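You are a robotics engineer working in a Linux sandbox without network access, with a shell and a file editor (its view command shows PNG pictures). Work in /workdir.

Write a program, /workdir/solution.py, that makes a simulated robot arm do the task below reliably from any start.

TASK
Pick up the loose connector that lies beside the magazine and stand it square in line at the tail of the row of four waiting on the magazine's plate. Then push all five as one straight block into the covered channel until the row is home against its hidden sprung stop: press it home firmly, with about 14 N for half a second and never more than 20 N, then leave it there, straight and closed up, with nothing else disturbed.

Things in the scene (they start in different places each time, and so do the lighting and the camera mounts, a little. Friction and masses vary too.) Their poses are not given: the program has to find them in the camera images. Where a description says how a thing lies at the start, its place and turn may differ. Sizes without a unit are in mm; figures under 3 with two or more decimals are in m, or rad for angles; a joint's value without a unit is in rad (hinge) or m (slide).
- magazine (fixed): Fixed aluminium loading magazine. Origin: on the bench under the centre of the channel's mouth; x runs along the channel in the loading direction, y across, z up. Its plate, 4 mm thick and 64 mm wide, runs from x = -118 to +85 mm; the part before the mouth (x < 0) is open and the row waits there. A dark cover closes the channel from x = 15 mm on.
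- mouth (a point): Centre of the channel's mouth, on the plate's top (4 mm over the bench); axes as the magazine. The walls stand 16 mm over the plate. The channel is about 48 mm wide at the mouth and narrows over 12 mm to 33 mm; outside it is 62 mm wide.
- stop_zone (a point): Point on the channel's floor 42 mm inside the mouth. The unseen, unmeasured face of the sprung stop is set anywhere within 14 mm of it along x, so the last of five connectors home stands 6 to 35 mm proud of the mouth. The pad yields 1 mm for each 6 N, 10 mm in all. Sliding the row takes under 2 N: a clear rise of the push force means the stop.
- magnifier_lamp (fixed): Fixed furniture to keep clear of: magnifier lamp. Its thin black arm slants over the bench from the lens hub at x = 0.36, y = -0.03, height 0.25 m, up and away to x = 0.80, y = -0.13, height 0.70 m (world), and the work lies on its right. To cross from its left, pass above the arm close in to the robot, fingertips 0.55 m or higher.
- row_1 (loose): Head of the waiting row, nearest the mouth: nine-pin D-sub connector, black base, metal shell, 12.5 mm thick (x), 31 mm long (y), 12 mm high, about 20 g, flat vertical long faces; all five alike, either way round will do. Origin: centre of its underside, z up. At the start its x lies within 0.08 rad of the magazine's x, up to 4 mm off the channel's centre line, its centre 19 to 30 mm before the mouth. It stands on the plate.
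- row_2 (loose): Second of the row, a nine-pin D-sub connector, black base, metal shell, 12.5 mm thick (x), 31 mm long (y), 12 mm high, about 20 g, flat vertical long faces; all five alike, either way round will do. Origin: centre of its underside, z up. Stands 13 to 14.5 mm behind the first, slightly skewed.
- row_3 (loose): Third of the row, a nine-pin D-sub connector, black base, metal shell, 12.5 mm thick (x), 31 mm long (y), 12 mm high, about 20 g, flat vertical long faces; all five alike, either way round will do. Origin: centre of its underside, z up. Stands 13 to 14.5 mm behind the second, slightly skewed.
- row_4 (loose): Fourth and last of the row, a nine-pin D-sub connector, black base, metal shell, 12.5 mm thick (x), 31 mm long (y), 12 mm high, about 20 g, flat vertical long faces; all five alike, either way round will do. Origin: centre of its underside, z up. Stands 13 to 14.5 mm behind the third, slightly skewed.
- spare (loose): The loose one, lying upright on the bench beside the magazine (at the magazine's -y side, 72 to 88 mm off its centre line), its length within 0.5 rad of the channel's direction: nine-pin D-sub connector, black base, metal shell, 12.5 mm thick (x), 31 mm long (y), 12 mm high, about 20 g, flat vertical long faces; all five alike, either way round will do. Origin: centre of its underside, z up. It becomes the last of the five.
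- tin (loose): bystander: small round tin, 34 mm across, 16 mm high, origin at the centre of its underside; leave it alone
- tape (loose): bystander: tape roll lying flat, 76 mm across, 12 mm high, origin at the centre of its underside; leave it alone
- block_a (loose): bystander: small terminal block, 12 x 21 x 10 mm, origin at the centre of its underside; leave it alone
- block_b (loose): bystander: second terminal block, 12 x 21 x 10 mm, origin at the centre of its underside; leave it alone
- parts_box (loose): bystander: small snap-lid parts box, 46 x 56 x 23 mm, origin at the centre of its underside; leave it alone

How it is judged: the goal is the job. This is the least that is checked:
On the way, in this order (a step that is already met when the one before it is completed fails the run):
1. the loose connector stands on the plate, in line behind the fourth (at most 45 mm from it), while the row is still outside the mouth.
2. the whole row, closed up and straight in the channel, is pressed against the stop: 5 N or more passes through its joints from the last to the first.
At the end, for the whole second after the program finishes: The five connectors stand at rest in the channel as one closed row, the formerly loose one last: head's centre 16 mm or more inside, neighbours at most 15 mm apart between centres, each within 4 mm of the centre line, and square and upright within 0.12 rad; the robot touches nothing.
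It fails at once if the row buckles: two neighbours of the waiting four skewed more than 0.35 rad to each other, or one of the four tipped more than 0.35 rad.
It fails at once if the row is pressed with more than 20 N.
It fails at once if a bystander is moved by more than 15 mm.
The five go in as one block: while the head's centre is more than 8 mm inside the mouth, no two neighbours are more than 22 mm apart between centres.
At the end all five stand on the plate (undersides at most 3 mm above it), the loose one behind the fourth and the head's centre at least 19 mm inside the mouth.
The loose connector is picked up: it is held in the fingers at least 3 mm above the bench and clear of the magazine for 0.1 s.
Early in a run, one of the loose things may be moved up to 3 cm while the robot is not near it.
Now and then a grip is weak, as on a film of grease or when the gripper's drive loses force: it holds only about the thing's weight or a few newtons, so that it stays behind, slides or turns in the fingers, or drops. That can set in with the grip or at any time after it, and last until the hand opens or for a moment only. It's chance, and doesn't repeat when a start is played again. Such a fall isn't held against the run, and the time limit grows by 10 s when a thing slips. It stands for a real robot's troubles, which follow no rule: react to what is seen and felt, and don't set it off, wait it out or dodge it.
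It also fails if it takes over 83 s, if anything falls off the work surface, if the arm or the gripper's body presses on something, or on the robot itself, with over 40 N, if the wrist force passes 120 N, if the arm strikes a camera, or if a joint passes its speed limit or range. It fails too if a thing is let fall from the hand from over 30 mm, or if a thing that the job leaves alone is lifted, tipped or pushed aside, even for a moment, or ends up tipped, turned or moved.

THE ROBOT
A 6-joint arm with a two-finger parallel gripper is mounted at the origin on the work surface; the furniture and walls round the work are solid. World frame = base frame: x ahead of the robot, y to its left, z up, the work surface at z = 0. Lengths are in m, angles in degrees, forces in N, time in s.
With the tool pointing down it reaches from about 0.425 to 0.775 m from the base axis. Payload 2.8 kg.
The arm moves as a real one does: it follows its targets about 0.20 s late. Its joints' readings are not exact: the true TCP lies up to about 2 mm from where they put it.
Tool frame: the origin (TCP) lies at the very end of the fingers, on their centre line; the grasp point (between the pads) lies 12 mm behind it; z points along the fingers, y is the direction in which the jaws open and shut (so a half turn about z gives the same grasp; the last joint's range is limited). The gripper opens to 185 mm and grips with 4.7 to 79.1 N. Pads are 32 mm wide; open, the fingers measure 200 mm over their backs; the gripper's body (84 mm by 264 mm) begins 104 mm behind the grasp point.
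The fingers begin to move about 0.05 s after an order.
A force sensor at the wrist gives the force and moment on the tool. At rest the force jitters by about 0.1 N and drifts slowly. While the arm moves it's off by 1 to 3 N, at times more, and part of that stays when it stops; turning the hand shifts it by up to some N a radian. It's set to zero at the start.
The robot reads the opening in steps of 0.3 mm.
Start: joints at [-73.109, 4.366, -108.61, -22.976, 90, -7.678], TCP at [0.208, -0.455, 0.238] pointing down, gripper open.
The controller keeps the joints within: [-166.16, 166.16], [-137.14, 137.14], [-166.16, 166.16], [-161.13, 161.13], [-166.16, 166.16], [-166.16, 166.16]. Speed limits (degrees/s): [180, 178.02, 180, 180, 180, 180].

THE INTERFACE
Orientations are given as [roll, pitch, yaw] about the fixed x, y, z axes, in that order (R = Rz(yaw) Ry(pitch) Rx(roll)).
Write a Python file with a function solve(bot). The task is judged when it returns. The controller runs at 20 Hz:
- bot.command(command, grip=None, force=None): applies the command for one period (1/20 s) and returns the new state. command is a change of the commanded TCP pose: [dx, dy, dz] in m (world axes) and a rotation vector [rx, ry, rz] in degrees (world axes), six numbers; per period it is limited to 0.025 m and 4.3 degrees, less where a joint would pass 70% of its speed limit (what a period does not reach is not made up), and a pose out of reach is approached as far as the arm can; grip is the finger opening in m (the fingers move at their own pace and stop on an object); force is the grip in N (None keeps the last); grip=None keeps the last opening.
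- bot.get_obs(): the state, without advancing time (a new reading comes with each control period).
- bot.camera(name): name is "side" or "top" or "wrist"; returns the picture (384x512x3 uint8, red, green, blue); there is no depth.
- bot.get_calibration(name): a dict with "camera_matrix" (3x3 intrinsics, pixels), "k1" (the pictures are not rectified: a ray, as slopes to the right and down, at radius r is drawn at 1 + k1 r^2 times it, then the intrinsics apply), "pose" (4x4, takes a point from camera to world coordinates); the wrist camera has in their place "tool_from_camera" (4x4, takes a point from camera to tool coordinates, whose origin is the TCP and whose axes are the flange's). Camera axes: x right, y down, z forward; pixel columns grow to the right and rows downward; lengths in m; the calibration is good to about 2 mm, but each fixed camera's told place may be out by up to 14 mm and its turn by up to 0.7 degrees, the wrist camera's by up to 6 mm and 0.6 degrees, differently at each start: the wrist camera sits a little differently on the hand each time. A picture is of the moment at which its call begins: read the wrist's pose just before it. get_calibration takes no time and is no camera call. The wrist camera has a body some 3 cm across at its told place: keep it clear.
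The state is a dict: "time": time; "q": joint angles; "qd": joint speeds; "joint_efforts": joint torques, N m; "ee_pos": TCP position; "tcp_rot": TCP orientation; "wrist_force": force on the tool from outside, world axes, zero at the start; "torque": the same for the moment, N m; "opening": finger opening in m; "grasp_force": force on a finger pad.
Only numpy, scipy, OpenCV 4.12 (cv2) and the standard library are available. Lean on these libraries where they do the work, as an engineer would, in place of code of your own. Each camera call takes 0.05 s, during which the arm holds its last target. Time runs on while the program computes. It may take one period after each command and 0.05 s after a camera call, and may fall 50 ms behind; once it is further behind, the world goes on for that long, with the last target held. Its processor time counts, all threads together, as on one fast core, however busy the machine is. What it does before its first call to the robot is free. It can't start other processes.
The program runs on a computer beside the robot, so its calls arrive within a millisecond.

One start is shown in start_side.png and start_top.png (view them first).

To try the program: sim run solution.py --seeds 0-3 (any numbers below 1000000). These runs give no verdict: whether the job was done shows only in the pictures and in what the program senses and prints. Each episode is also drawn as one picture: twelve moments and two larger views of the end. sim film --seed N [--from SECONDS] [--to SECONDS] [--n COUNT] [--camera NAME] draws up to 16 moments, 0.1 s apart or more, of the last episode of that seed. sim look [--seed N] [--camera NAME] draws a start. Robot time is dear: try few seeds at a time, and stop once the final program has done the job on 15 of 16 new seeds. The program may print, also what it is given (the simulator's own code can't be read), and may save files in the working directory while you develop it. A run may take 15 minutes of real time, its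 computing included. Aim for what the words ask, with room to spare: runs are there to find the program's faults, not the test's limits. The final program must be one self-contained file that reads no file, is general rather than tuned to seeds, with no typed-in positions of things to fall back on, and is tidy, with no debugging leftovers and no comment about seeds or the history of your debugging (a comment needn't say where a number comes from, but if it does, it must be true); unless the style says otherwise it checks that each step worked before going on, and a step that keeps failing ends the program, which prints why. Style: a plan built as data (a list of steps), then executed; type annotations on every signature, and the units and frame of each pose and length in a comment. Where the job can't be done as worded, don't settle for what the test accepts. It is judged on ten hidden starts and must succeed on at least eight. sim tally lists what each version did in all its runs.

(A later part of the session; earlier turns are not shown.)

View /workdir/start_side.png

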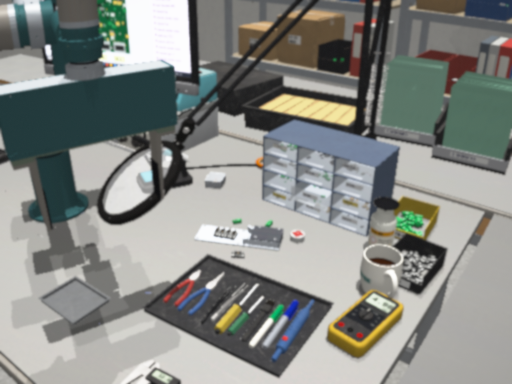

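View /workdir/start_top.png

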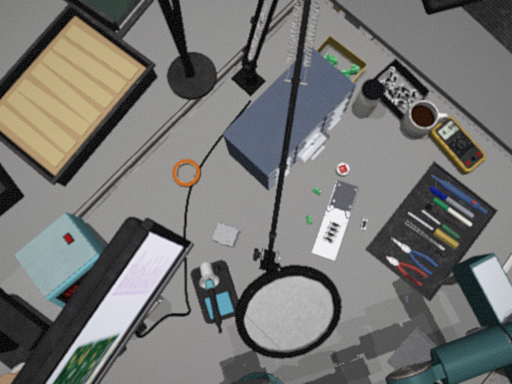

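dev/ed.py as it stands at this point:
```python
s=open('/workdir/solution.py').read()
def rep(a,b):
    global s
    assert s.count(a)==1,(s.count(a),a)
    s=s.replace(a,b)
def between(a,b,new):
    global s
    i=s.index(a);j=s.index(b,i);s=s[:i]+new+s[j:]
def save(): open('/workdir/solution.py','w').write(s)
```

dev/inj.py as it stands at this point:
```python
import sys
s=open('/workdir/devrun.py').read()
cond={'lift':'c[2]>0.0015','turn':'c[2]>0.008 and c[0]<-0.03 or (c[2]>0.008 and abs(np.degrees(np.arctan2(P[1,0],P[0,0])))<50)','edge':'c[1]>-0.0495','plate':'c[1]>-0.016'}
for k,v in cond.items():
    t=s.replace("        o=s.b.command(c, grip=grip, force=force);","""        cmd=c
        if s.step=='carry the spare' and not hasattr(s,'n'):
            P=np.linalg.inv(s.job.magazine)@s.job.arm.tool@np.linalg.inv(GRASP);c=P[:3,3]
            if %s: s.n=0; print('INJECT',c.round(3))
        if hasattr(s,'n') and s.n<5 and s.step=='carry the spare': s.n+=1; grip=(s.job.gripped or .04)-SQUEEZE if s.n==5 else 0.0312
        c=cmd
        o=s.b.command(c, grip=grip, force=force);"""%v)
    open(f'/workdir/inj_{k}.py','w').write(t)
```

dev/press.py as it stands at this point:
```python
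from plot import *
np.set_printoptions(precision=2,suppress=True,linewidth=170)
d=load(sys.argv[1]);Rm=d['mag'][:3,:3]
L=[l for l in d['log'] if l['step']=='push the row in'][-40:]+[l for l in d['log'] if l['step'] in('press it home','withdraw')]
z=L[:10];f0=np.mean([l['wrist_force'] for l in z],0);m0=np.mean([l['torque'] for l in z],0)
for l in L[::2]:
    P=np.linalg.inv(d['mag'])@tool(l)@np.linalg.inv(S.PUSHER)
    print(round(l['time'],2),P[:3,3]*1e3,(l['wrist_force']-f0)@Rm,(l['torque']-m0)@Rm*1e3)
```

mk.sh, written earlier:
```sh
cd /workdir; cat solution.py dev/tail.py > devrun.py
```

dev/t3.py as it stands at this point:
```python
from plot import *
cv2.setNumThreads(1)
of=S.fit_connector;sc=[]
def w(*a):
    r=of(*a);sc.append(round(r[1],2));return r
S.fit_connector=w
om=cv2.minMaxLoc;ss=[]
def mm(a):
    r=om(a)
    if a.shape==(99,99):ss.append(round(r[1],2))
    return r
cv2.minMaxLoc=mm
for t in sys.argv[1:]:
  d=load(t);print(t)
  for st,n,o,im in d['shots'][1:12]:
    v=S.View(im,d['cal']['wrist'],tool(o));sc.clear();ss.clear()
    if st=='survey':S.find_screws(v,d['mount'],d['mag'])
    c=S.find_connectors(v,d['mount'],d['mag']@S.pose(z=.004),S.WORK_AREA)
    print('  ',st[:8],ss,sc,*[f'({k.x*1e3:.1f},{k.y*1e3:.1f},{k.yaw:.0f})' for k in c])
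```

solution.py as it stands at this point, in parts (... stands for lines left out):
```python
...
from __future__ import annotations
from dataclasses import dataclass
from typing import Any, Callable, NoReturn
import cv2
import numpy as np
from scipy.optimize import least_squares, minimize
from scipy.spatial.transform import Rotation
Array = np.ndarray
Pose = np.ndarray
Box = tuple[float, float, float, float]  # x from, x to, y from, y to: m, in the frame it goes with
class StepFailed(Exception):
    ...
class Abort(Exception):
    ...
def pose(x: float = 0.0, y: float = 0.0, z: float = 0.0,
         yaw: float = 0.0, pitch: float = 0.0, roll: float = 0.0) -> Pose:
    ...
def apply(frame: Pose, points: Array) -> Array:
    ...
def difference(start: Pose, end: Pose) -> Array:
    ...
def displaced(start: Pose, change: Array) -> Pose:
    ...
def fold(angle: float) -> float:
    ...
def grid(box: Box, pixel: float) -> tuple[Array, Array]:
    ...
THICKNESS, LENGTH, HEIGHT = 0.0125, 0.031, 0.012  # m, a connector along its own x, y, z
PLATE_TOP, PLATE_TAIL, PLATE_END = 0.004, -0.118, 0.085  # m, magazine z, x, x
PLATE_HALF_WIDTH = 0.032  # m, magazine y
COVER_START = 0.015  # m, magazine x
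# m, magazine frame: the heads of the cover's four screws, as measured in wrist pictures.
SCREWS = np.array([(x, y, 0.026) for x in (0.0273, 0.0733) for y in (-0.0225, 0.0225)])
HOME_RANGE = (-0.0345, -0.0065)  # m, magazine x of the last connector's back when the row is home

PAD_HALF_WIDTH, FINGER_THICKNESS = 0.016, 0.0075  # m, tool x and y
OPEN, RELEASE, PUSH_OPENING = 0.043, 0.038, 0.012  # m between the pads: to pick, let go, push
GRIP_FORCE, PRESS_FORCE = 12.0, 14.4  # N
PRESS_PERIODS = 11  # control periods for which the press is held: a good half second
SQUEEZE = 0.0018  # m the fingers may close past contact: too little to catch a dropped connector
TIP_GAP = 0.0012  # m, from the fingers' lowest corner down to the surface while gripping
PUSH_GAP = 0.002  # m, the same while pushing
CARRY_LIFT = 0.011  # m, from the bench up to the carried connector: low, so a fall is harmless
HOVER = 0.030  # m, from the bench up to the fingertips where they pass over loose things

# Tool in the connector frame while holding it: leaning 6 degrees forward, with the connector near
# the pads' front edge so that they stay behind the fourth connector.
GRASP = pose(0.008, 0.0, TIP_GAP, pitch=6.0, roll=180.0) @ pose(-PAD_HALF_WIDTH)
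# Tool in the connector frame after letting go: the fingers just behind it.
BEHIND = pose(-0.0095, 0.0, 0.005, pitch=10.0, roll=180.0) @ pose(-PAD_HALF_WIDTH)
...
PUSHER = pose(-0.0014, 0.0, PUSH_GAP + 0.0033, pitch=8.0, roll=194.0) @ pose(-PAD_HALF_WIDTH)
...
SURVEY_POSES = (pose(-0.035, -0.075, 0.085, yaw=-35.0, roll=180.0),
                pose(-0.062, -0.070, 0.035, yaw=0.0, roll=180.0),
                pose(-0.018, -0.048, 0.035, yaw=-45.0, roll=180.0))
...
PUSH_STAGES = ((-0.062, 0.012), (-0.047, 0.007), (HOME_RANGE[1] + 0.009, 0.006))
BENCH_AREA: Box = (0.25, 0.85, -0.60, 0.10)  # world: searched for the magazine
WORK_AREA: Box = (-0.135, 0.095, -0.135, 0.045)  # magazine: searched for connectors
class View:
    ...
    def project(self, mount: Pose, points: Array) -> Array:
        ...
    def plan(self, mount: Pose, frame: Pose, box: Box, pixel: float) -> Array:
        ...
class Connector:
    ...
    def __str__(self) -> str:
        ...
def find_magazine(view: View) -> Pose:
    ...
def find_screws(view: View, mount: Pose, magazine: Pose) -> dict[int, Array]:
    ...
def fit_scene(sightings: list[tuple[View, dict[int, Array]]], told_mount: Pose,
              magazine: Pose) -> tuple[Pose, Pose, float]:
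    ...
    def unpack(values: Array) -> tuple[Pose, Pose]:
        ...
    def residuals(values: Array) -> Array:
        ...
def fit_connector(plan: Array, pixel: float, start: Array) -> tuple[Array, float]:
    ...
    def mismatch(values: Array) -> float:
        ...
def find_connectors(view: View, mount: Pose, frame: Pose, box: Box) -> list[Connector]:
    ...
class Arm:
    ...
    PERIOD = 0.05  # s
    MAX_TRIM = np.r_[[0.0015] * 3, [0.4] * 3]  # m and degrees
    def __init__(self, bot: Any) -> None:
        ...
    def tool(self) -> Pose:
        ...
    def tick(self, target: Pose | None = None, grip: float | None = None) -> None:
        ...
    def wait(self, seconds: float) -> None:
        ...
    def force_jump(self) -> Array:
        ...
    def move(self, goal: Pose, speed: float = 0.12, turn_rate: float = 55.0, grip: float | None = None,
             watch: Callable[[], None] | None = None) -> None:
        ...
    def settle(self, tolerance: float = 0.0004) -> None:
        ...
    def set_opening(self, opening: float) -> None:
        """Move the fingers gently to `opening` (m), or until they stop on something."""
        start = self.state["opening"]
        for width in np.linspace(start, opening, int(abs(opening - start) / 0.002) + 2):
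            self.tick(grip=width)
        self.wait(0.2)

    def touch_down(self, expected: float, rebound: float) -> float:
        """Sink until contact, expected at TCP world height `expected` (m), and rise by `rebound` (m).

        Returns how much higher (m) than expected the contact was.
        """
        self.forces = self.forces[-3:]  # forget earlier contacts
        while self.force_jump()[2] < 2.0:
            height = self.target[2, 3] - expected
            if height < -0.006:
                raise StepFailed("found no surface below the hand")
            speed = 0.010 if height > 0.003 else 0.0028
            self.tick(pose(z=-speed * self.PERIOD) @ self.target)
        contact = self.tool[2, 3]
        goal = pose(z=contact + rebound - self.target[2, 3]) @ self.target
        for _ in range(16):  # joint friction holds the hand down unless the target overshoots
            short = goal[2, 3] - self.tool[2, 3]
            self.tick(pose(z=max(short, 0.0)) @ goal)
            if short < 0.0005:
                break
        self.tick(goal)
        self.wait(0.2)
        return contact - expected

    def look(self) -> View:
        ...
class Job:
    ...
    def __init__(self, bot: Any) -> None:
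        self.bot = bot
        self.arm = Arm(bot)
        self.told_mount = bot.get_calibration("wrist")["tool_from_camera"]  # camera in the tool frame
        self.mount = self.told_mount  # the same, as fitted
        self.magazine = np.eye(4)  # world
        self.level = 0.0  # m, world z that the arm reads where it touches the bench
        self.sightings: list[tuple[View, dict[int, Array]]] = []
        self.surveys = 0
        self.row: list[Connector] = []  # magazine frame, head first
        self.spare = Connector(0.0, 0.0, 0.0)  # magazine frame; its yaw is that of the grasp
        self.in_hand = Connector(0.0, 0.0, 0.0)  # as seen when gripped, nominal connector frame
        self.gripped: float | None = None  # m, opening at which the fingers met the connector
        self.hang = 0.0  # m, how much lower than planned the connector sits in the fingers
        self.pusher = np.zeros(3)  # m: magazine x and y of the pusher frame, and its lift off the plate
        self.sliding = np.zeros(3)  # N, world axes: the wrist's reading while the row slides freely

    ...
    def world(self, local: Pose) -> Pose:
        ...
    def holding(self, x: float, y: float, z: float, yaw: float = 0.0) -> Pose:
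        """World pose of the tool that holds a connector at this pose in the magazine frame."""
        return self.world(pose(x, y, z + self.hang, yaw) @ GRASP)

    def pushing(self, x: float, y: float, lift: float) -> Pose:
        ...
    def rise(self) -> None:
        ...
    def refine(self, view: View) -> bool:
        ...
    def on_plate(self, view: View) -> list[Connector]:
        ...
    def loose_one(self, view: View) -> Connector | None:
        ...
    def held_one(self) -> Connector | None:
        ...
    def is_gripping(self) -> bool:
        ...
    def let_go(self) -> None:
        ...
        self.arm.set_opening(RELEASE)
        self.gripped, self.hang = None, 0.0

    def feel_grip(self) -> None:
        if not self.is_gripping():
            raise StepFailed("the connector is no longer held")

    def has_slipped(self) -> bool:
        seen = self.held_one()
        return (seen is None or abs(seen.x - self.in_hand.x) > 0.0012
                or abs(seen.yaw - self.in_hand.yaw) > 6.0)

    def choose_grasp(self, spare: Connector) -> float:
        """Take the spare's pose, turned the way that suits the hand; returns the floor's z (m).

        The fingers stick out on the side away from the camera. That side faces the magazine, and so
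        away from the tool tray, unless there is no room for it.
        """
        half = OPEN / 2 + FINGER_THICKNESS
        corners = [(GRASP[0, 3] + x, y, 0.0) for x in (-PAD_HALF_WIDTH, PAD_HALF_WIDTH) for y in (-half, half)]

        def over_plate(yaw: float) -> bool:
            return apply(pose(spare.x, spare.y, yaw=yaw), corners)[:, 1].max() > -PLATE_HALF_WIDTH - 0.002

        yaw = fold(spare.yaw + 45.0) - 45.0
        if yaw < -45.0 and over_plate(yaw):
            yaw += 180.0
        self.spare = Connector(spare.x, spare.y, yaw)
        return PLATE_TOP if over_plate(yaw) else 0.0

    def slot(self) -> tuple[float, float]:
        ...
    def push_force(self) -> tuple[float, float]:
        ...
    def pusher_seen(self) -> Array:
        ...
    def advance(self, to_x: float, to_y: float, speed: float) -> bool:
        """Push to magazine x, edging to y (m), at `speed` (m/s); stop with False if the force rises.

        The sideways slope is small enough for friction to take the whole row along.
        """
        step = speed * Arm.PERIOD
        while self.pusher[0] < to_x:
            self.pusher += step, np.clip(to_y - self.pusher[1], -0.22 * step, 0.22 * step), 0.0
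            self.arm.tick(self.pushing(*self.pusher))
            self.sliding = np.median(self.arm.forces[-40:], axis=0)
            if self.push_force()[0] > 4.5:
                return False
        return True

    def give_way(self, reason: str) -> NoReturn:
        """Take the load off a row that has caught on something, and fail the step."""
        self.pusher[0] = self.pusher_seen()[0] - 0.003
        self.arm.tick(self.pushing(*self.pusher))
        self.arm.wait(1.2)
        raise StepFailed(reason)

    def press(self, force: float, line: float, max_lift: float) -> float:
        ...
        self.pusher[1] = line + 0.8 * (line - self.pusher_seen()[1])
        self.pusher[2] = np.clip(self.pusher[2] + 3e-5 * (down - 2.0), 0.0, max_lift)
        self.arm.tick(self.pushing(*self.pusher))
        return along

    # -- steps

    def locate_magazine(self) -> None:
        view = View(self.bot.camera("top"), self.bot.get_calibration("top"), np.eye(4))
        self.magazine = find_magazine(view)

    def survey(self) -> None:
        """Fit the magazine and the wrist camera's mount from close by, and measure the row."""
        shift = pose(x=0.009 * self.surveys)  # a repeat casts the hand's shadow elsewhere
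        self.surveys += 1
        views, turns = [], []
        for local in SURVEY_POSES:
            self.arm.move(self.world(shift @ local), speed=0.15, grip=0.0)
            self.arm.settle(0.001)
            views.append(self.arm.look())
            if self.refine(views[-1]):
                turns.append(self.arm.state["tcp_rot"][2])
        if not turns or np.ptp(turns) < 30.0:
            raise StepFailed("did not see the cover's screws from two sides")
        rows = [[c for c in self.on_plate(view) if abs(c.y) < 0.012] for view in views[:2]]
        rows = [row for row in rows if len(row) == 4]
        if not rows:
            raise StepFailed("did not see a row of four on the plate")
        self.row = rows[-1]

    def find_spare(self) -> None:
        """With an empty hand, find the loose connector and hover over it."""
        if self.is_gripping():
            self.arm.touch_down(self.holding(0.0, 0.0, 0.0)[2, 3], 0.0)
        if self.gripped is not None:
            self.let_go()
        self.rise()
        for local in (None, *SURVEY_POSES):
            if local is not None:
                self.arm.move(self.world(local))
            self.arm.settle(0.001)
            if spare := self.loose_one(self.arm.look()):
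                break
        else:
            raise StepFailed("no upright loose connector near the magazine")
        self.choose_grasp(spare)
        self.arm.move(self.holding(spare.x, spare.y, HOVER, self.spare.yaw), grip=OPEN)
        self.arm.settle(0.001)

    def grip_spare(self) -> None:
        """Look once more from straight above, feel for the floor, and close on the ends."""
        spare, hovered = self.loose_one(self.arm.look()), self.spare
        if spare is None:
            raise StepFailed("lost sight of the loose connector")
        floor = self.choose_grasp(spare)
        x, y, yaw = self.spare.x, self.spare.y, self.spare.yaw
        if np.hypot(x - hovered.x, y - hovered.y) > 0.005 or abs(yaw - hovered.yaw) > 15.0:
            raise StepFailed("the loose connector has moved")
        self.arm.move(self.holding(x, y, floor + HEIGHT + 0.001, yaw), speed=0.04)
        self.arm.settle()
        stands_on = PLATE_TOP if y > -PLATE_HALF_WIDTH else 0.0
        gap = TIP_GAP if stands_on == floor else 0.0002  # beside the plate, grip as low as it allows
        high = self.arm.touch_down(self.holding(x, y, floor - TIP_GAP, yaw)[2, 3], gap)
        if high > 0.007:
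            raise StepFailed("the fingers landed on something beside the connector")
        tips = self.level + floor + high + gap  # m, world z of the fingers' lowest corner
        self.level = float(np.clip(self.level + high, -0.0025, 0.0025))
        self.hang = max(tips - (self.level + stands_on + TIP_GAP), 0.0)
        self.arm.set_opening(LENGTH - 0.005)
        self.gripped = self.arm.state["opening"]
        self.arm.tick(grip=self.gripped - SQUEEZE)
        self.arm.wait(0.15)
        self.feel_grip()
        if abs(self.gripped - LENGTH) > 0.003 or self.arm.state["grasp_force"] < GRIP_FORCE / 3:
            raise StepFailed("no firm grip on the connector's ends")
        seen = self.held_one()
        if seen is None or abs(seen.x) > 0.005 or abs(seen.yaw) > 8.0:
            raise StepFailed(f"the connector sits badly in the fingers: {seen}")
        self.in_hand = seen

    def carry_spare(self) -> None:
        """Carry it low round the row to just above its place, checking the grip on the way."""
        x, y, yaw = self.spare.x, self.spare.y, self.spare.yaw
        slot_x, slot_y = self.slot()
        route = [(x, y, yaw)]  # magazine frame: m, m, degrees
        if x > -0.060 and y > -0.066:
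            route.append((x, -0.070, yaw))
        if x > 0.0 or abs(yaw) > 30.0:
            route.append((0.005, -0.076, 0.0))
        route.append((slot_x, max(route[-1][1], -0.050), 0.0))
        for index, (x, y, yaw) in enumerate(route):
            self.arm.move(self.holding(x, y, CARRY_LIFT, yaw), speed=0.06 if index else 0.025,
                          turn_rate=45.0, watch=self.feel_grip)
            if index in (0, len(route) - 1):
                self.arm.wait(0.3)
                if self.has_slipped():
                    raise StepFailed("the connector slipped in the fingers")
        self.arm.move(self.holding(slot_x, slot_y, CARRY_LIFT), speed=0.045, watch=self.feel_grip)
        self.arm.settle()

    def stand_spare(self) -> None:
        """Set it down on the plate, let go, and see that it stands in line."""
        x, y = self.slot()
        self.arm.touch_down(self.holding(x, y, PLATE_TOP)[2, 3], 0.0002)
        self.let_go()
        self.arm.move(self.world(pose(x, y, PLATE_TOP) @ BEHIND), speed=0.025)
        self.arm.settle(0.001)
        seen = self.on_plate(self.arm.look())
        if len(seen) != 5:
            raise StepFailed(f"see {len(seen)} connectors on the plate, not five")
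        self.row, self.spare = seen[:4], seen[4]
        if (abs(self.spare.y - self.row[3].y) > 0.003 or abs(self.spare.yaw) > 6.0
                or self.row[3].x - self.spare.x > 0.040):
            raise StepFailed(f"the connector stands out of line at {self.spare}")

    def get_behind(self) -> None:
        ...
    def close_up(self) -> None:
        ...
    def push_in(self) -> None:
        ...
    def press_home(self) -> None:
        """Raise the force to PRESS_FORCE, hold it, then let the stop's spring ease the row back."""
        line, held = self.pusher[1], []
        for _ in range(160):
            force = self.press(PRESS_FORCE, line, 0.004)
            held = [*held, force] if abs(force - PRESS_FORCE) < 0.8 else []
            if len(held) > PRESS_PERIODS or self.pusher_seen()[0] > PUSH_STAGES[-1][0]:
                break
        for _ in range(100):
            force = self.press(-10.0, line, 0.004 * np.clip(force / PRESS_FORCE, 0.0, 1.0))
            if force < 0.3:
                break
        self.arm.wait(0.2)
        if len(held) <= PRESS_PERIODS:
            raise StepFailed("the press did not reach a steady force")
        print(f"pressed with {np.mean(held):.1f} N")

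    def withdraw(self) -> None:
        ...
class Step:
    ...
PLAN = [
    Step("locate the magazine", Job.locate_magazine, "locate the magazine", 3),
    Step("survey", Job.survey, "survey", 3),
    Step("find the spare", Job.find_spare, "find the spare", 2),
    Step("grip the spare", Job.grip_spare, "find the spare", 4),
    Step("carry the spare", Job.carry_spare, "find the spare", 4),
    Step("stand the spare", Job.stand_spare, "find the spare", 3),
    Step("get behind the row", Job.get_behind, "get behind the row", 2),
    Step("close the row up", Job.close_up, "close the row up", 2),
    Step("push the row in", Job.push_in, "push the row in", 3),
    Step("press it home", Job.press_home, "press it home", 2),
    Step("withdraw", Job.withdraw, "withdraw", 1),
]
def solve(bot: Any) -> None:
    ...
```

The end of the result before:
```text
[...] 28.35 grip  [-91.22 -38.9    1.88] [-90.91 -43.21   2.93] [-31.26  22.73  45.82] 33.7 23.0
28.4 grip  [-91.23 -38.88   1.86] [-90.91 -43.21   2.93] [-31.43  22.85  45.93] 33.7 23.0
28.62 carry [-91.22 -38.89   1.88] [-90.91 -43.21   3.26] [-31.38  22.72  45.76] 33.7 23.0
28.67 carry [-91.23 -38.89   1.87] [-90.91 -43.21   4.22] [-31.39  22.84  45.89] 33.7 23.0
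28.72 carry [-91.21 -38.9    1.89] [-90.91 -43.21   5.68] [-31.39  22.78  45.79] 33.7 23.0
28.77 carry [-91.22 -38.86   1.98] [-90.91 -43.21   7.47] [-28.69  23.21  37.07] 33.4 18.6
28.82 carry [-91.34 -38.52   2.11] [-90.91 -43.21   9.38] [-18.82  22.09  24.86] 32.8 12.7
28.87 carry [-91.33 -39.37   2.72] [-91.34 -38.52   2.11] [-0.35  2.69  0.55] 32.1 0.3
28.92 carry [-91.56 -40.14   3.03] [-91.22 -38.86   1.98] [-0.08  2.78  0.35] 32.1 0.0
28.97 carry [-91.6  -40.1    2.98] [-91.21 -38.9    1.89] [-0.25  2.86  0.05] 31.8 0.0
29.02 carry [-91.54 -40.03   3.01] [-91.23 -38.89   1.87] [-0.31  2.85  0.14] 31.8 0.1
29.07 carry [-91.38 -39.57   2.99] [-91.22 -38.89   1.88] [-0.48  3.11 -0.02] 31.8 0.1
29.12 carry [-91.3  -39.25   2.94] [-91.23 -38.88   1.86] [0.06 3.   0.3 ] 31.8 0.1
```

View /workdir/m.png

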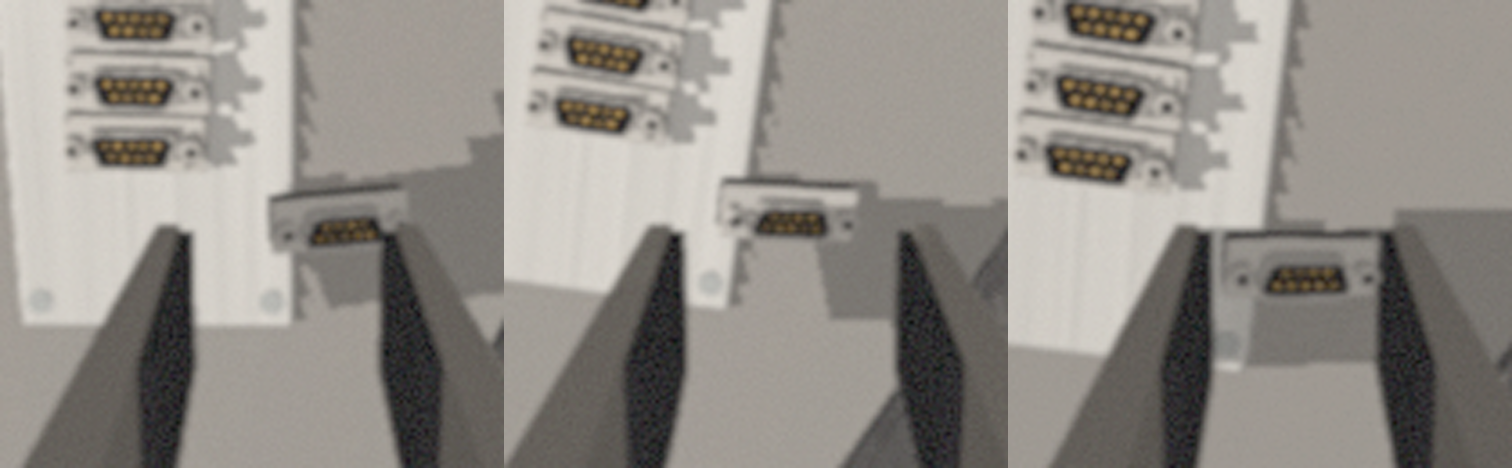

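```bash
cd /workdir/dev; python3 - <<'E'
from ed import *
rep("PUSH_GAP = 0.002  # m, the same while pushing\n","PUSH_GAP = 0.002  # m, the same while pushing\nLEAST_GAP = 0.0008  # m, the least at which the fingers open or close without catching\n")
rep("else 0.0002  # beside","else LEAST_GAP  # beside")
rep("self.holding(0.0, 0.0, 0.0)[2, 3], 0.0)","self.holding(0.0, 0.0, 0.0)[2, 3], LEAST_GAP)")
rep("self.holding(x, y, PLATE_TOP)[2, 3], 0.0002)\n        self.let_go()\n","self.holding(x, y, PLATE_TOP)[2, 3], LEAST_GAP)\n        self.let_go()\n        self.arm.move(pose(z=0.003) @ self.arm.target)\n")
rep("if short < 0.0005:","if short < 0.0004:")
rep("""            self.tick(grip=width)
        self.wait(0.2)""","""            self.tick(grip=width)
            if np.linalg.norm(self.force_jump()) > 12.0:
                self.tick(pose(z=0.004) @ self.target, grip=start)
                self.wait(0.8)
                raise StepFailed("a finger caught on something")
        self.wait(0.2)""")
rep("""        corners = [(GRASP[0, 3] + x, y, 0.0) for x in (-PAD_HALF_WIDTH, PAD_HALF_WIDTH) for y in (-half, half)]
""","""        corners = apply(GRASP, [(x, y, 0.0) for x in (-PAD_HALF_WIDTH, PAD_HALF_WIDTH)
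                                for y in (-half, half)])  # m, connector frame
""")
rep("""self.arm.tick(self.pushing(*self.pusher))
        self.arm.wait(1.2)""","""self.arm.tick(self.pushing(*self.pusher))
        self.arm.wait(2.0)""")
rep("PRESS_PERIODS = 11  # control periods for which the press is held: a good half second","PRESS_PERIODS = 12  # control periods for which the press is held: a good half second")
rep("if len(held) > PRESS_PERIODS or","if len(held) >= PRESS_PERIODS or")
rep("if len(held) <= PRESS_PERIODS:","if len(held) < PRESS_PERIODS:")
rep("""        self.surveys = 0
""","""        self.surveys = 0  # how many have been started
""")
rep("""        self.sightings: list[tuple[View, dict[int, Array]]] = []
""","""        self.sightings: list[tuple[View, dict[int, Array]]] = []  # views and their screws' pixels
""")
rep('"""World pose of the tool that holds a connector at this pose in the magazine frame."""','"""World pose of the tool holding a connector at magazine x, y, z (m) and yaw (degrees)."""')
rep("""                    raise StepFailed("the connector slipped in the fingers")
""","""                    raise StepFailed("the connector slipped in the fingers")
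""")
rep("""        self.arm.wait(0.15)
        self.feel_grip()""","""        self.arm.wait(0.15)
        self.feel_grip()""")
rep("""    def locate_magazine(self) -> None:
""","""    def locate_magazine(self) -> None:
        \"\"\"Find the magazine to within a few centimetres from the top camera.\"\"\"
""")
rep("""        if not turns or np.ptp""","""        if not turns or np.ptp""")
rep("""    def has_slipped(self) -> bool:
""","""    def has_slipped(self) -> bool:
        \"\"\"True if the connector has shifted 1.2 mm in the picture (3 mm down the pads) or turned.\"\"\"
""")
save()
E
sh mk.sh; cd ..; python3 dev/inj.py; sim run inj_edge.py --seeds 110,108
```

```text
seed 110: ran (62.58 s, 5.98 s of it while the program computed)
  peaks (forces smoothed over 0.04 s; joint_speed as a share of its limit): {'wrist_N': 14.73, 'joint_speed': 0.45}
  printed:
    [7.0] survey: mag [  0.578  -0.299 -19.366] row (-30.0 mm, -0.3 mm, -2.3 deg) (-44.4 mm, 0.5 mm, -0.9 deg) (-58.5 mm, 1.3 mm, -2.3 deg) (-71.6 mm, 2.5 mm, -1.8 deg)
    [15.3] grip the spare: (10.0 mm, -77.9 mm, -76.6 deg) inhand (0.2 mm, -0.2 mm, 0.0 deg) level 0.0 open 30.3 F 12.0 hang 0.0
    INJECT [-0.09  -0.049  0.011]
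    20.7 s, carry the spare: the connector is no longer held
    [28.9] grip the spare: (-90.7 mm, -43.3 mm, 7.0 deg) inhand (0.7 mm, -0.6 mm, 0.1 deg) level -0.1 open 30.6 F 11.6 hang 3.6
    [37.0] stand the spare: (-29.5 mm, -0.5 mm, -2.2 deg) (-43.9 mm, 0.3 mm, -1.5 deg) (-57.9 mm, 1.2 mm, -3.3 deg) (-71.2 mm, 2.2 mm, -0.9 deg) (-89.5 mm, 2.6 mm, -3.7 deg)
    [41.8] get behind the row: level -0.5
    [53.7] push the row in: pusher [-23.7  -0.1   0. ]
    pressed with 14.0 N
    row at the end: (3.3 mm, -0.9 mm, 1.2 deg) (-9.3 mm, 0.3 mm, 0.3 deg) (-22.0 mm, 1.0 mm, 0.6 deg)
    done: the row is home
    log 578_299
seed 108: ran (67.42 s, 5.42 s of it while the program computed)
  peaks (forces smoothed over 0.04 s; joint_speed as a share of its limit): {'wrist_N': 14.34, 'joint_speed': 0.45}
  printed:
    [6.8] survey: mag [  0.501  -0.225 -22.148] row (-25.7 mm, 0.9 mm, 1.2 deg) (-39.6 mm, 0.1 mm, -0.4 deg) (-53.6 mm, -0.3 mm, 0.4 deg) (-67.5 mm, -0.3 mm, 1.9 deg)
    [14.7] grip the spare: (9.5 mm, -75.4 mm, -70.0 deg) inhand (0.6 mm, -0.2 mm, -0.9 deg) level 0.1 open 30.3 F 12.0 hang 0.0
    INJECT [-0.086 -0.049  0.011]
    19.6 s, carry the spare: the connector is no longer held
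    [27.4] grip the spare: (-85.0 mm, -48.6 mm, 2.0 deg) inhand (1.8 mm, -0.2 mm, 0.0 deg) level 0.1 open 30.0 F 12.0 hang 3.6
    27.6 s, carry the spare: the connector is no longer held
    [35.3] grip the spare: (-84.5 mm, -48.7 mm, 1.5 deg) inhand (0.6 mm, -0.2 mm, 0.3 deg) level 0.0 open 30.3 F 11.9 hang 3.6
    [42.9] stand the spare: (-25.6 mm, 1.0 mm, 0.3 deg) (-39.6 mm, 0.2 mm, -0.5 deg) (-53.3 mm, -0.2 mm, 0.8 deg) (-67.7 mm, -0.2 mm, 1.8 deg) (-86.8 mm, -0.3 mm, -0.1 deg)
    [47.1] get behind the row: level -0.4
    [58.7] push the row in: pusher [-23.3   0.1   0. ]
    pressed with 13.8 N
    row at the end: (3.3 mm, 0.2 mm, -0.0 deg) (-9.3 mm, 0.3 mm, 0.5 deg) (-22.3 mm, 0.1 mm, 0.7 deg)
    done: the row is home
    log 501_225
seed 108 drawn, picture: /workdir/pics/film_26_108.png
seed 110 drawn, picture: /workdir/pics/film_26_110.png
2 run
```

```bash
cd /workdir; python3 -m pyflakes solution.py 2>&1 | head; awk 'length>110' solution.py; sed -n 76,118p solution.py; sim run solution.py --seeds 2000-2007
```

```text
                             np.arange(box[2], box[3] + pixel / 2, pixel)))


# ---------------------------------------------------------------- the parts and the hand

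THICKNESS, LENGTH, HEIGHT = 0.0125, 0.031, 0.012  # m, a connector along its own x, y, z
PLATE_TOP, PLATE_TAIL, PLATE_END = 0.004, -0.118, 0.085  # m, magazine z, x, x
PLATE_HALF_WIDTH = 0.032  # m, magazine y
COVER_START = 0.015  # m, magazine x
# m, magazine frame: the heads of the cover's four screws, as measured in wrist pictures.
SCREWS = np.array([(x, y, 0.026) for x in (0.0273, 0.0733) for y in (-0.0225, 0.0225)])
HOME_RANGE = (-0.0345, -0.0065)  # m, magazine x of the last connector's back when the row is home

PAD_HALF_WIDTH, FINGER_THICKNESS = 0.016, 0.0075  # m, tool x and y
OPEN, RELEASE, PUSH_OPENING = 0.043, 0.038, 0.012  # m between the pads: to pick, let go, push
GRIP_FORCE, PRESS_FORCE = 12.0, 14.4  # N
PRESS_PERIODS = 12  # control periods for which the press is held: a good half second
SQUEEZE = 0.0018  # m the fingers may close past contact: too little to catch a dropped connector
TIP_GAP = 0.0012  # m, from the fingers' lowest corner down to the surface while gripping
PUSH_GAP = 0.002  # m, the same while pushing
LEAST_GAP = 0.0008  # m, the least at which the fingers open or close without catching
CARRY_LIFT = 0.011  # m, from the bench up to the carried connector: low, so a fall is harmless
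HOVER = 0.030  # m, from the bench up to the fingertips where they pass over loose things

# Tool in the connector frame while holding it: leaning 6 degrees forward, with the connector near
# the pads' front edge so that they stay behind the fourth connector.
GRASP = pose(0.008, 0.0, TIP_GAP, pitch=6.0, roll=180.0) @ pose(-PAD_HALF_WIDTH)
# Tool in the connector frame after letting go: the fingers just behind it.
BEHIND = pose(-0.0095, 0.0, 0.005, pitch=10.0, roll=180.0) @ pose(-PAD_HALF_WIDTH)
# Tool in the pusher frame: leaning 8 degrees forward and 14 to the right.
PUSHER = pose(-0.0014, 0.0, PUSH_GAP + 0.0033, pitch=8.0, roll=194.0) @ pose(-PAD_HALF_WIDTH)

# Tool in the magazine frame for the survey; different turns and heights reveal the camera's mount.
SURVEY_POSES = (pose(-0.035, -0.075, 0.085, yaw=-35.0, roll=180.0),
                pose(-0.062, -0.070, 0.035, yaw=0.0, roll=180.0),
                pose(-0.018, -0.048, 0.035, yaw=-45.0, roll=180.0))
# Magazine x of the pusher (m) and speed (m/s): head at the mouth, head through the funnel, past home.
PUSH_STAGES = ((-0.062, 0.012), (-0.047, 0.007), (HOME_RANGE[1] + 0.009, 0.006))
BENCH_AREA: Box = (0.25, 0.85, -0.60, 0.10)  # world: searched for the magazine
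WORK_AREA: Box = (-0.135, 0.095, -0.135, 0.045)  # magazine: searched for connectors


# ---------------------------------------------------------------- vision
seed 2000: ran (59.13 s, 4.93 s of it while the program computed)
  peaks (forces smoothed over 0.04 s; joint_speed as a share of its limit): {'wrist_N': 14.43, 'joint_speed': 0.46}
  printed:
    7.5 s, survey: did not see a row of four on the plate
    pressed with 13.9 N
    row at the end: (2.2 mm, -0.6 mm, 0.6 deg) (-10.7 mm, 1.0 mm, 0.7 deg)
    done: the row is home
seed 2001: ran (54.03 s, 5.53 s of it while the program computed)
  peaks (forces smoothed over 0.04 s; joint_speed as a share of its limit): {'wrist_N': 14.52, 'joint_speed': 0.45}
  printed:
    pressed with 13.8 N
    row at the end: (7.9 mm, -0.7 mm, 0.2 deg) (-4.8 mm, 0.2 mm, 0.4 deg) (-17.1 mm, 0.6 mm, 1.0 deg)
    done: the row is home
seed 2002: ran (53.38 s, 3.73 s of it while the program computed)
  peaks (forces smoothed over 0.04 s; joint_speed as a share of its limit): {'wrist_N': 14.65, 'joint_speed': 0.45}
  printed:
    pressed with 13.9 N
    row at the end: (2.7 mm, 1.8 mm, 0.1 deg) (-9.7 mm, 1.1 mm, 0.1 deg)
    done: the row is home
seed 2003: ran (55.03 s, 4.78 s of it while the program computed)
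  peaks (forces smoothed over 0.04 s; joint_speed as a share of its limit): {'wrist_N': 14.53, 'joint_speed': 0.46}
  printed:
    pressed with 13.8 N
    row at the end: (10.6 mm, 0.4 mm, 1.2 deg) (-1.6 mm, 0.0 mm, 0.9 deg)
    done: the row is home
seed 2004: ran (61.6 s, 5.05 s of it while the program computed)
  peaks (forces smoothed over 0.04 s; joint_speed as a share of its limit): {'wrist_N': 14.58, 'joint_speed': 0.46}
  printed:
    16.0 s, carry the spare: the connector slipped in the fingers
    pressed with 13.9 N
    row at the end: (12.0 mm, 0.5 mm, -0.1 deg) (-0.7 mm, -0.6 mm, 0.0 deg) (-13.1 mm, 0.1 mm, 0.5 deg)
    done: the row is home
seed 2005: ran (50.62 s, 4.87 s of it while the program computed)
  peaks (forces smoothed over 0.04 s; joint_speed as a share of its limit): {'wrist_N': 14.42, 'joint_speed': 0.46}
  printed:
    pressed with 13.8 N
    row at the end: (9.2 mm, -1.0 mm, 0.3 deg) (-3.0 mm, 0.2 mm, 0.8 deg) (-15.6 mm, 0.6 mm, 0.8 deg) (-28.4 mm, 0.3 mm, 0.5 deg)
    done: the row is home
seed 2006: ran (51.58 s, 4.67 s of it while the program computed)
  peaks (forces smoothed over 0.04 s; joint_speed as a share of its limit): {'wrist_N': 14.68, 'joint_speed': 0.45}
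  printed:
    pressed with 13.9 N
    row at the end: (4.7 mm, 0.9 mm, 0.1 deg) (-7.9 mm, 3.0 mm, 1.1 deg) (-21.0 mm, -0.6 mm, 1.0 deg)
    done: the row is home
seed 2007: ran (52.6 s, 4.8 s of it while the program computed)
  peaks (forces smoothed over 0.04 s; joint_speed as a share of its limit): {'wrist_N': 14.73, 'joint_speed': 0.46}
  printed:
    pressed with 13.8 N
    row at the end: (4.8 mm, -1.1 mm, 0.0 deg) (-8.1 mm, 0.5 mm, 0.4 deg) (-20.6 mm, 0.7 mm, 0.8 deg)
    done: the row is home
seed 2000 drawn, picture: /workdir/pics/film_34_2000.png
seed 2001 drawn, picture: /workdir/pics/film_34_2001.png
seed 2002 drawn, picture: /workdir/pics/film_34_2002.png
seed 2003 drawn, picture: /workdir/pics/film_34_2003.png
seed 2004 drawn, picture: /workdir/pics/film_34_2004.png
seed 2005 drawn, picture: /workdir/pics/film_34_2005.png
seed 2006 drawn, picture: /workdir/pics/film_34_2006.png
seed 2007 drawn, picture: /workdir/pics/film_34_2007.png
8 run
```

```bash
cd /workdir; sh dev/mk.sh; sim run devrun.py --seeds 2006,2000 | tee /tmp/o; cd dev; set -- $(grep ' log ' /tmp/o | awk '{print $2}'); sed -i 's/\[1:12\]/[1:]/; s/round(r\[1\],2));return r$/float(round(r[1],2)));return r/' t3.py; python3 t3.py $1 $2; python3 plot.py $1; python3 press.py $1 | awk 'NR%2'
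```

View /workdir/pics/film_34_2006.png

```text
seed 2006: ran (51.53 s, 4.63 s of it while the program computed)
  peaks (forces smoothed over 0.04 s; joint_speed as a share of its limit): {'wrist_N': 14.72, 'joint_speed': 0.45}
  printed:
    [7.6] survey: mag [  0.544  -0.247 -22.02 ] row (-20.7 mm, 3.4 mm, -4.0 deg) (-33.9 mm, 5.2 mm, -5.8 deg) (-47.6 mm, 6.7 mm, -8.4 deg) (-60.5 mm, 8.5 mm, -6.0 deg)
    [15.6] grip the spare: (41.8 mm, -82.0 mm, -83.5 deg) inhand (0.5 mm, -0.1 mm, 0.0 deg) level 0.0 open 30.3 F 12.0 hang 0.0
    [26.6] stand the spare: (-20.1 mm, 3.0 mm, -4.3 deg) (-33.3 mm, 4.8 mm, -6.0 deg) (-46.4 mm, 6.4 mm, -6.6 deg) (-60.2 mm, 8.0 mm, -5.9 deg) (-86.1 mm, 8.9 mm, -0.0 deg)
    [30.8] get behind the row: level -0.4
    [42.6] push the row in: pusher [-22.1  -0.8   0. ]
    pressed with 14.0 N
    row at the end: (4.8 mm, 0.9 mm, 0.4 deg) (-7.9 mm, 3.3 mm, 1.2 deg) (-21.4 mm, -0.6 mm, 0.8 deg)
    done: the row is home
    log 544_247
seed 2000: ran (58.38 s, 3.67 s of it while the program computed)
  peaks (forces smoothed over 0.04 s; joint_speed as a share of its limit): {'wrist_N': 14.51, 'joint_speed': 0.46}
  printed:
    [7.1] survey: mag [  0.541  -0.269 -19.314] row 
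    7.1 s, survey: did not see a row of four on the plate
    [11.7] survey: mag [  0.541  -0.269 -19.284] row (-25.7 mm, -3.3 mm, 0.6 deg) (-39.1 mm, -3.0 mm, 0.2 deg) (-53.0 mm, -3.7 mm, 0.9 deg) (-66.7 mm, -4.3 mm, 0.9 deg)
    [21.3] grip the spare: (20.6 mm, -80.3 mm, -91.9 deg) inhand (0.3 mm, -0.1 mm, 0.1 deg) level 0.1 open 30.3 F 12.0 hang 0.0
    [32.4] stand the spare: (-24.3 mm, -3.4 mm, -0.7 deg) (-38.5 mm, -3.4 mm, 1.1 deg) (-52.3 mm, -4.2 mm, 1.5 deg) (-66.3 mm, -4.7 mm, 1.7 deg) (-86.2 mm, -4.3 mm, 0.3 deg)
    [36.6] get behind the row: level -0.5
    [49.6] push the row in: pusher [-12.3   1.    0. ]
    pressed with 14.0 N
    row at the end: (2.3 mm, -0.7 mm, 0.4 deg) (-10.6 mm, 0.9 mm, 0.9 deg)
    done: the row is home
    log 541_269
seed 2000 drawn, picture: /workdir/pics/film_36_2000.png
seed 2006 drawn, picture: /workdir/pics/film_36_2006.png
2 run
544_247
   survey [0.95, 0.8, 0.97, 0.94] [0.84, 0.9, 0.91, 0.47, 0.62, 0.94] (41.6,-82.5,-84) (-20.8,3.5,-3) (-34.2,5.4,-5) (-47.2,7.2,-4)
   survey [0.98, 0.91, 0.96, 0.91] [0.95, 0.87, 0.93, 0.94, 0.57, 0.95] (41.4,-81.9,-84) (-20.7,3.4,-4) (-33.9,5.2,-6) (-47.6,6.7,-8) (-60.5,8.6,-6)
   survey [0.95, 0.74, 0.97, 0.5] [0.9, 0.58, 0.95] (41.7,-82.5,-83) (-20.7,3.8,-2)
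   find the [] [0.91, 0.95] (41.6,-82.5,-83) (-20.7,3.8,-3)
   grip the [] [0.43, 0.93] (42.0,-83.6,-83)
   grip the [] [0.44, 0.92] (41.7,-83.9,-83)
   carry th [] [0.95] (41.0,-79.1,-84)
   carry th [] [0.94, 0.92, 0.94, 0.94, 0.49, 0.95] (-20.3,3.4,-4) (-33.6,5.1,-6) (-46.8,6.7,-7) (-60.6,8.5,-7) (-88.5,-49.9,0)
   stand th [] [0.96, 0.91, 0.92, 0.95, 0.95, 0.52, 0.43] (-20.1,3.0,-5) (-33.3,4.7,-6) (-46.4,6.4,-7) (-60.2,7.9,-6) (-86.1,8.8,-0)
   push the [] [0.57, 0.94, 0.96, 0.92, 0.94, 0.94, 0.55] (-20.2,3.0,-4) (-33.0,4.8,-4) (-45.8,6.3,-3) (-58.8,8.1,-0) (-71.2,9.2,1)
   push the [] [0.5, 0.96, 0.95, 0.93, 0.94, 0.95, 0.55] (-6.3,1.5,1) (-18.9,3.2,1) (-31.9,4.8,-0) (-44.5,6.3,1) (-56.8,6.0,1)
   push the [] [0.5, 0.96, 0.92, 0.95, 0.94, 0.93, 0.55] (8.4,-0.4,0) (-4.2,1.3,1) (-16.8,2.8,0) (-29.7,4.4,1) (-42.0,2.8,1)
   withdraw [] [0.51, 0.94, 0.95, 0.93, 0.59] (4.8,0.9,1) (-7.9,3.2,1) (-21.4,-0.5,1)
541_269
   survey [0.97, 0.82, 0.95, 0.92] [0.93, 0.93, 0.91, 0.94] (20.7,-80.9,89) (-24.7,-3.0,1) (-39.2,-2.7,1) (-53.4,-3.4,2)
   survey [0.95, 0.89, 0.92, 0.91] [0.93, 0.93, 0.95, 0.97] (20.5,-80.2,88) (-24.7,-3.2,0) (-53.1,-3.8,2) (-66.8,-4.4,1)
   survey [0.97, 0.42, 0.94, 0.72] [0.73, 0.82] (21.1,-80.9,89)
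   survey [0.96, 0.66, 0.94, 0.9] [0.46, 0.94, 0.92, 0.89, 0.7] (-25.1,-3.0,1) (-39.4,-2.6,0) (-53.5,-3.4,1)
   survey [0.97, 0.91, 0.9, 0.91] [0.95, 0.83, 0.95, 0.95, 0.97] (20.6,-80.2,88) (-25.7,-3.2,1) (-39.1,-2.9,0) (-53.0,-3.7,1) (-66.7,-4.3,1)
   survey [0.97, 0.87, 0.92, 0.85] [0.75]
   find the [] [0.75]
   find the [] [0.35, 0.93, 0.92, 0.93, 0.9, 0.91] (20.8,-81.0,-90) (-24.7,-3.0,2) (-38.9,-2.6,0) (-53.0,-3.4,1) (-66.5,-3.9,4)
   grip the [] [0.56, 0.62, 0.97] (20.6,-81.9,88)
   grip the [] [0.93] (20.1,-82.1,88)
   carry th [] [0.46, 0.96] (20.0,-77.3,88)
   carry th [] [0.95, 0.91, 0.96, 0.97, 0.95] (-24.5,-3.0,0) (-38.6,-2.8,0) (-52.7,-3.7,1) (-66.5,-4.3,2) (-88.7,-50.1,0)
   stand th [] [0.86, 0.82, 0.89, 0.97, 0.93] (-24.3,-3.5,-1) (-38.5,-3.5,1) (-52.3,-4.3,2) (-66.2,-4.7,2) (-86.2,-4.3,0)
   push the [] [0.78, 0.92, 0.95, 0.96] (-24.2,-3.6,1) (-39.0,-3.3,1) (-63.1,-4.8,1) (-75.7,-4.2,1)
   push the [] [0.82, 0.95, 0.95, 0.91, 0.95] (-6.7,-0.7,-0) (-20.2,-0.4,-0) (-31.9,-1.3,1) (-44.4,-1.9,1) (-57.0,-0.1,1)
   push the [] [0.86, 0.94, 0.95, 0.93, 0.96] (8.4,0.4,0) (-5.1,0.8,-1) (-16.7,-0.3,0) (-29.3,-0.8,1) (-42.2,1.1,1)
   withdraw [] [0.96, 0.95] (2.2,-0.8,1) (-10.5,0.8,1)
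40.64 [-35.08   0.05   3.46] [-0.04  0.1  -0.02] [3.83 3.56 0.06]
40.84 [-33.89  -0.28   3.45] [ 0.12 -0.04  0.26] [ 8.44 15.73 -7.13]
41.04 [-32.68  -0.62   3.46] [-0.03  0.17 -0.21] [-6.05 -3.18  4.46]
41.24 [-31.51  -0.87   3.46] [ 0.07 -0.03 -0.13] [-3.13 -2.5  -3.97]
41.44 [-30.31  -0.7    3.44] [ 0.   -0.04  0.06] [ 2.67 -0.97  7.21]
41.64 [-29.11  -0.78   3.45] [ 0.03 -0.19  0.16] [-14.64  -1.44   8.05]
41.84 [-27.89  -0.7    3.46] [ 0.15 -0.06 -0.14] [-8.67 -1.73  4.5 ]
42.04 [-26.7   -0.75   3.44] [-0.14 -0.24  0.01] [1.81 0.5  6.99]
42.24 [-25.54  -0.76   3.42] [-0.09 -0.32 -0.07] [ 2.32 45.29 16.66]
42.44 [-24.56  -0.73   3.34] [-2.83 -0.45  1.94] [ 81.76 725.54 171.4 ]
42.64 [-23.63  -0.74   3.23] [-6.4  -0.67  4.95] [ 232.65 1687.13  409.79]
42.84 [-22.98  -0.76   3.2 ] [-9.13 -0.53  6.71] [ 302.32 2315.36  564.31]
43.04 [-22.73  -0.72   3.21] [-9.97 -0.95  5.31] [ 140.48 2516.11  640.54]
43.24 [-22.51  -0.7    3.28] [-10.77  -1.07   3.8 ] [  13.69 2613.92  666.59]
43.44 [-22.31  -0.67   3.29] [-11.41  -1.06   3.55] [ -24.57 2783.61  712.2 ]
43.64 [-22.09  -0.65   3.31] [-11.93  -0.97   3.28] [ -79.29 2998.53  758.05]
43.84 [-21.95  -0.66   3.31] [-12.62  -1.13   3.32] [-105.94 3138.6   795.3 ]
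44.04 [-21.85  -0.65   3.3 ] [-13.07  -1.37   3.07] [-133.39 3253.1   832.58]
44.24 [-21.78  -0.63   3.3 ] [-13.21  -1.49   2.75] [-158.96 3314.01  839.09]
44.44 [-21.71  -0.63   3.32] [-13.59  -1.43   2.51] [-170.48 3355.55  859.89]
44.64 [-21.67  -0.63   3.33] [-13.61  -1.52   2.38] [-212.21 3390.79  870.29]
44.84 [-21.61  -0.64   3.35] [-14.09  -1.48   2.44] [-207.21 3472.75  879.86]
45.04 [-21.6   -0.63   3.33] [-14.11  -1.67   2.34] [-214.16 3470.44  897.77]
45.24 [-21.55  -0.63   3.36] [-14.19  -1.44   2.29] [-215.98 3500.39  894.33]
45.44 [-21.56  -0.65   3.34] [-14.38  -1.38   2.28] [-211.75 3492.09  889.35]
45.64 [-21.57  -0.64   3.34] [-14.18  -1.45   2.21] [-219.68 3514.89  898.06]
45.84 [-21.56  -0.61   3.34] [-14.22  -1.31   2.41] [-212.33 3497.84  904.28]
46.04 [-21.59  -0.64   3.34] [-14.18  -1.4    2.25] [-219.9  3509.78  896.04]
46.24 [-21.6   -0.62   3.31] [-12.95  -1.68   2.6 ] [-274.97 3179.09  814.77]
46.44 [-21.93  -0.52   3.13] [-11.17  -2.22   6.81] [-114.85 2846.55  725.87]
46.64 [-22.37  -0.35   3.29] [-9.12 -1.74  3.46] [-234.05 2280.35  566.47]
46.84 [-22.64  -0.28   3.25] [-8.26 -2.05  3.63] [-276.7  2067.98  514.18]
47.04 [-22.86  -0.23   3.21] [-7.64 -2.14  4.07] [-281.53 1930.39  485.47]
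47.24 [-23.17  -0.14   3.16] [-6.74 -1.94  3.97] [-267.28 1721.12  435.08]
47.44 [-23.46  -0.05   3.12] [-5.68 -1.73  3.83] [-220.9  1466.67  356.26]
47.64 [-23.68   0.03   3.09] [-4.78 -1.72  4.01] [-151.64 1242.21  302.9 ]
47.84 [-24.07   0.18   3.17] [-3.38 -1.16  1.92] [-130.34  881.66  223.78]
48.04 [-24.87   0.19   3.89] [-1.12 -0.08  0.42] [-10.96 321.21  78.88]
48.24 [-25.3   -0.83   3.95] [-0.16 -0.01  0.14] [14.98 67.03 11.14]
48.44 [-25.89  -0.82   3.72] [ 0.27 -0.3   0.06] [  0.88 -48.92 -11.36]
48.64 [-26.23  -0.72   3.61] [ 0.33 -0.05  0.12] [ -0.72 -34.44 -16.24]
48.84 [-28.21  -0.68   3.54] [ 0.16 -0.07 -0.19] [ -5.81 -30.77   1.13]
49.04 [-30.46  -0.65   3.76] [ 0.76  0.25 -0.25] [ -6.74 -54.37 -15.27]
49.24 [-34.34  -0.58   7.21] [ 0.27 -0.04  0.28] [ -5.85 -32.9   -1.03]
49.44 [-38.86  -0.68  12.52] [-0.13 -0.34  0.03] [ -1.2   -8.61 -10.01]
49.64 [-41.06  -0.75  13.82] [ 0.14 -0.27 -0.22] [ -6.1  -16.06  -5.4 ]
49.84 [-41.97  -0.7   13.48] [ 0.35  0.15 -0.  ] [  3.75 -49.04  -2.03]
```

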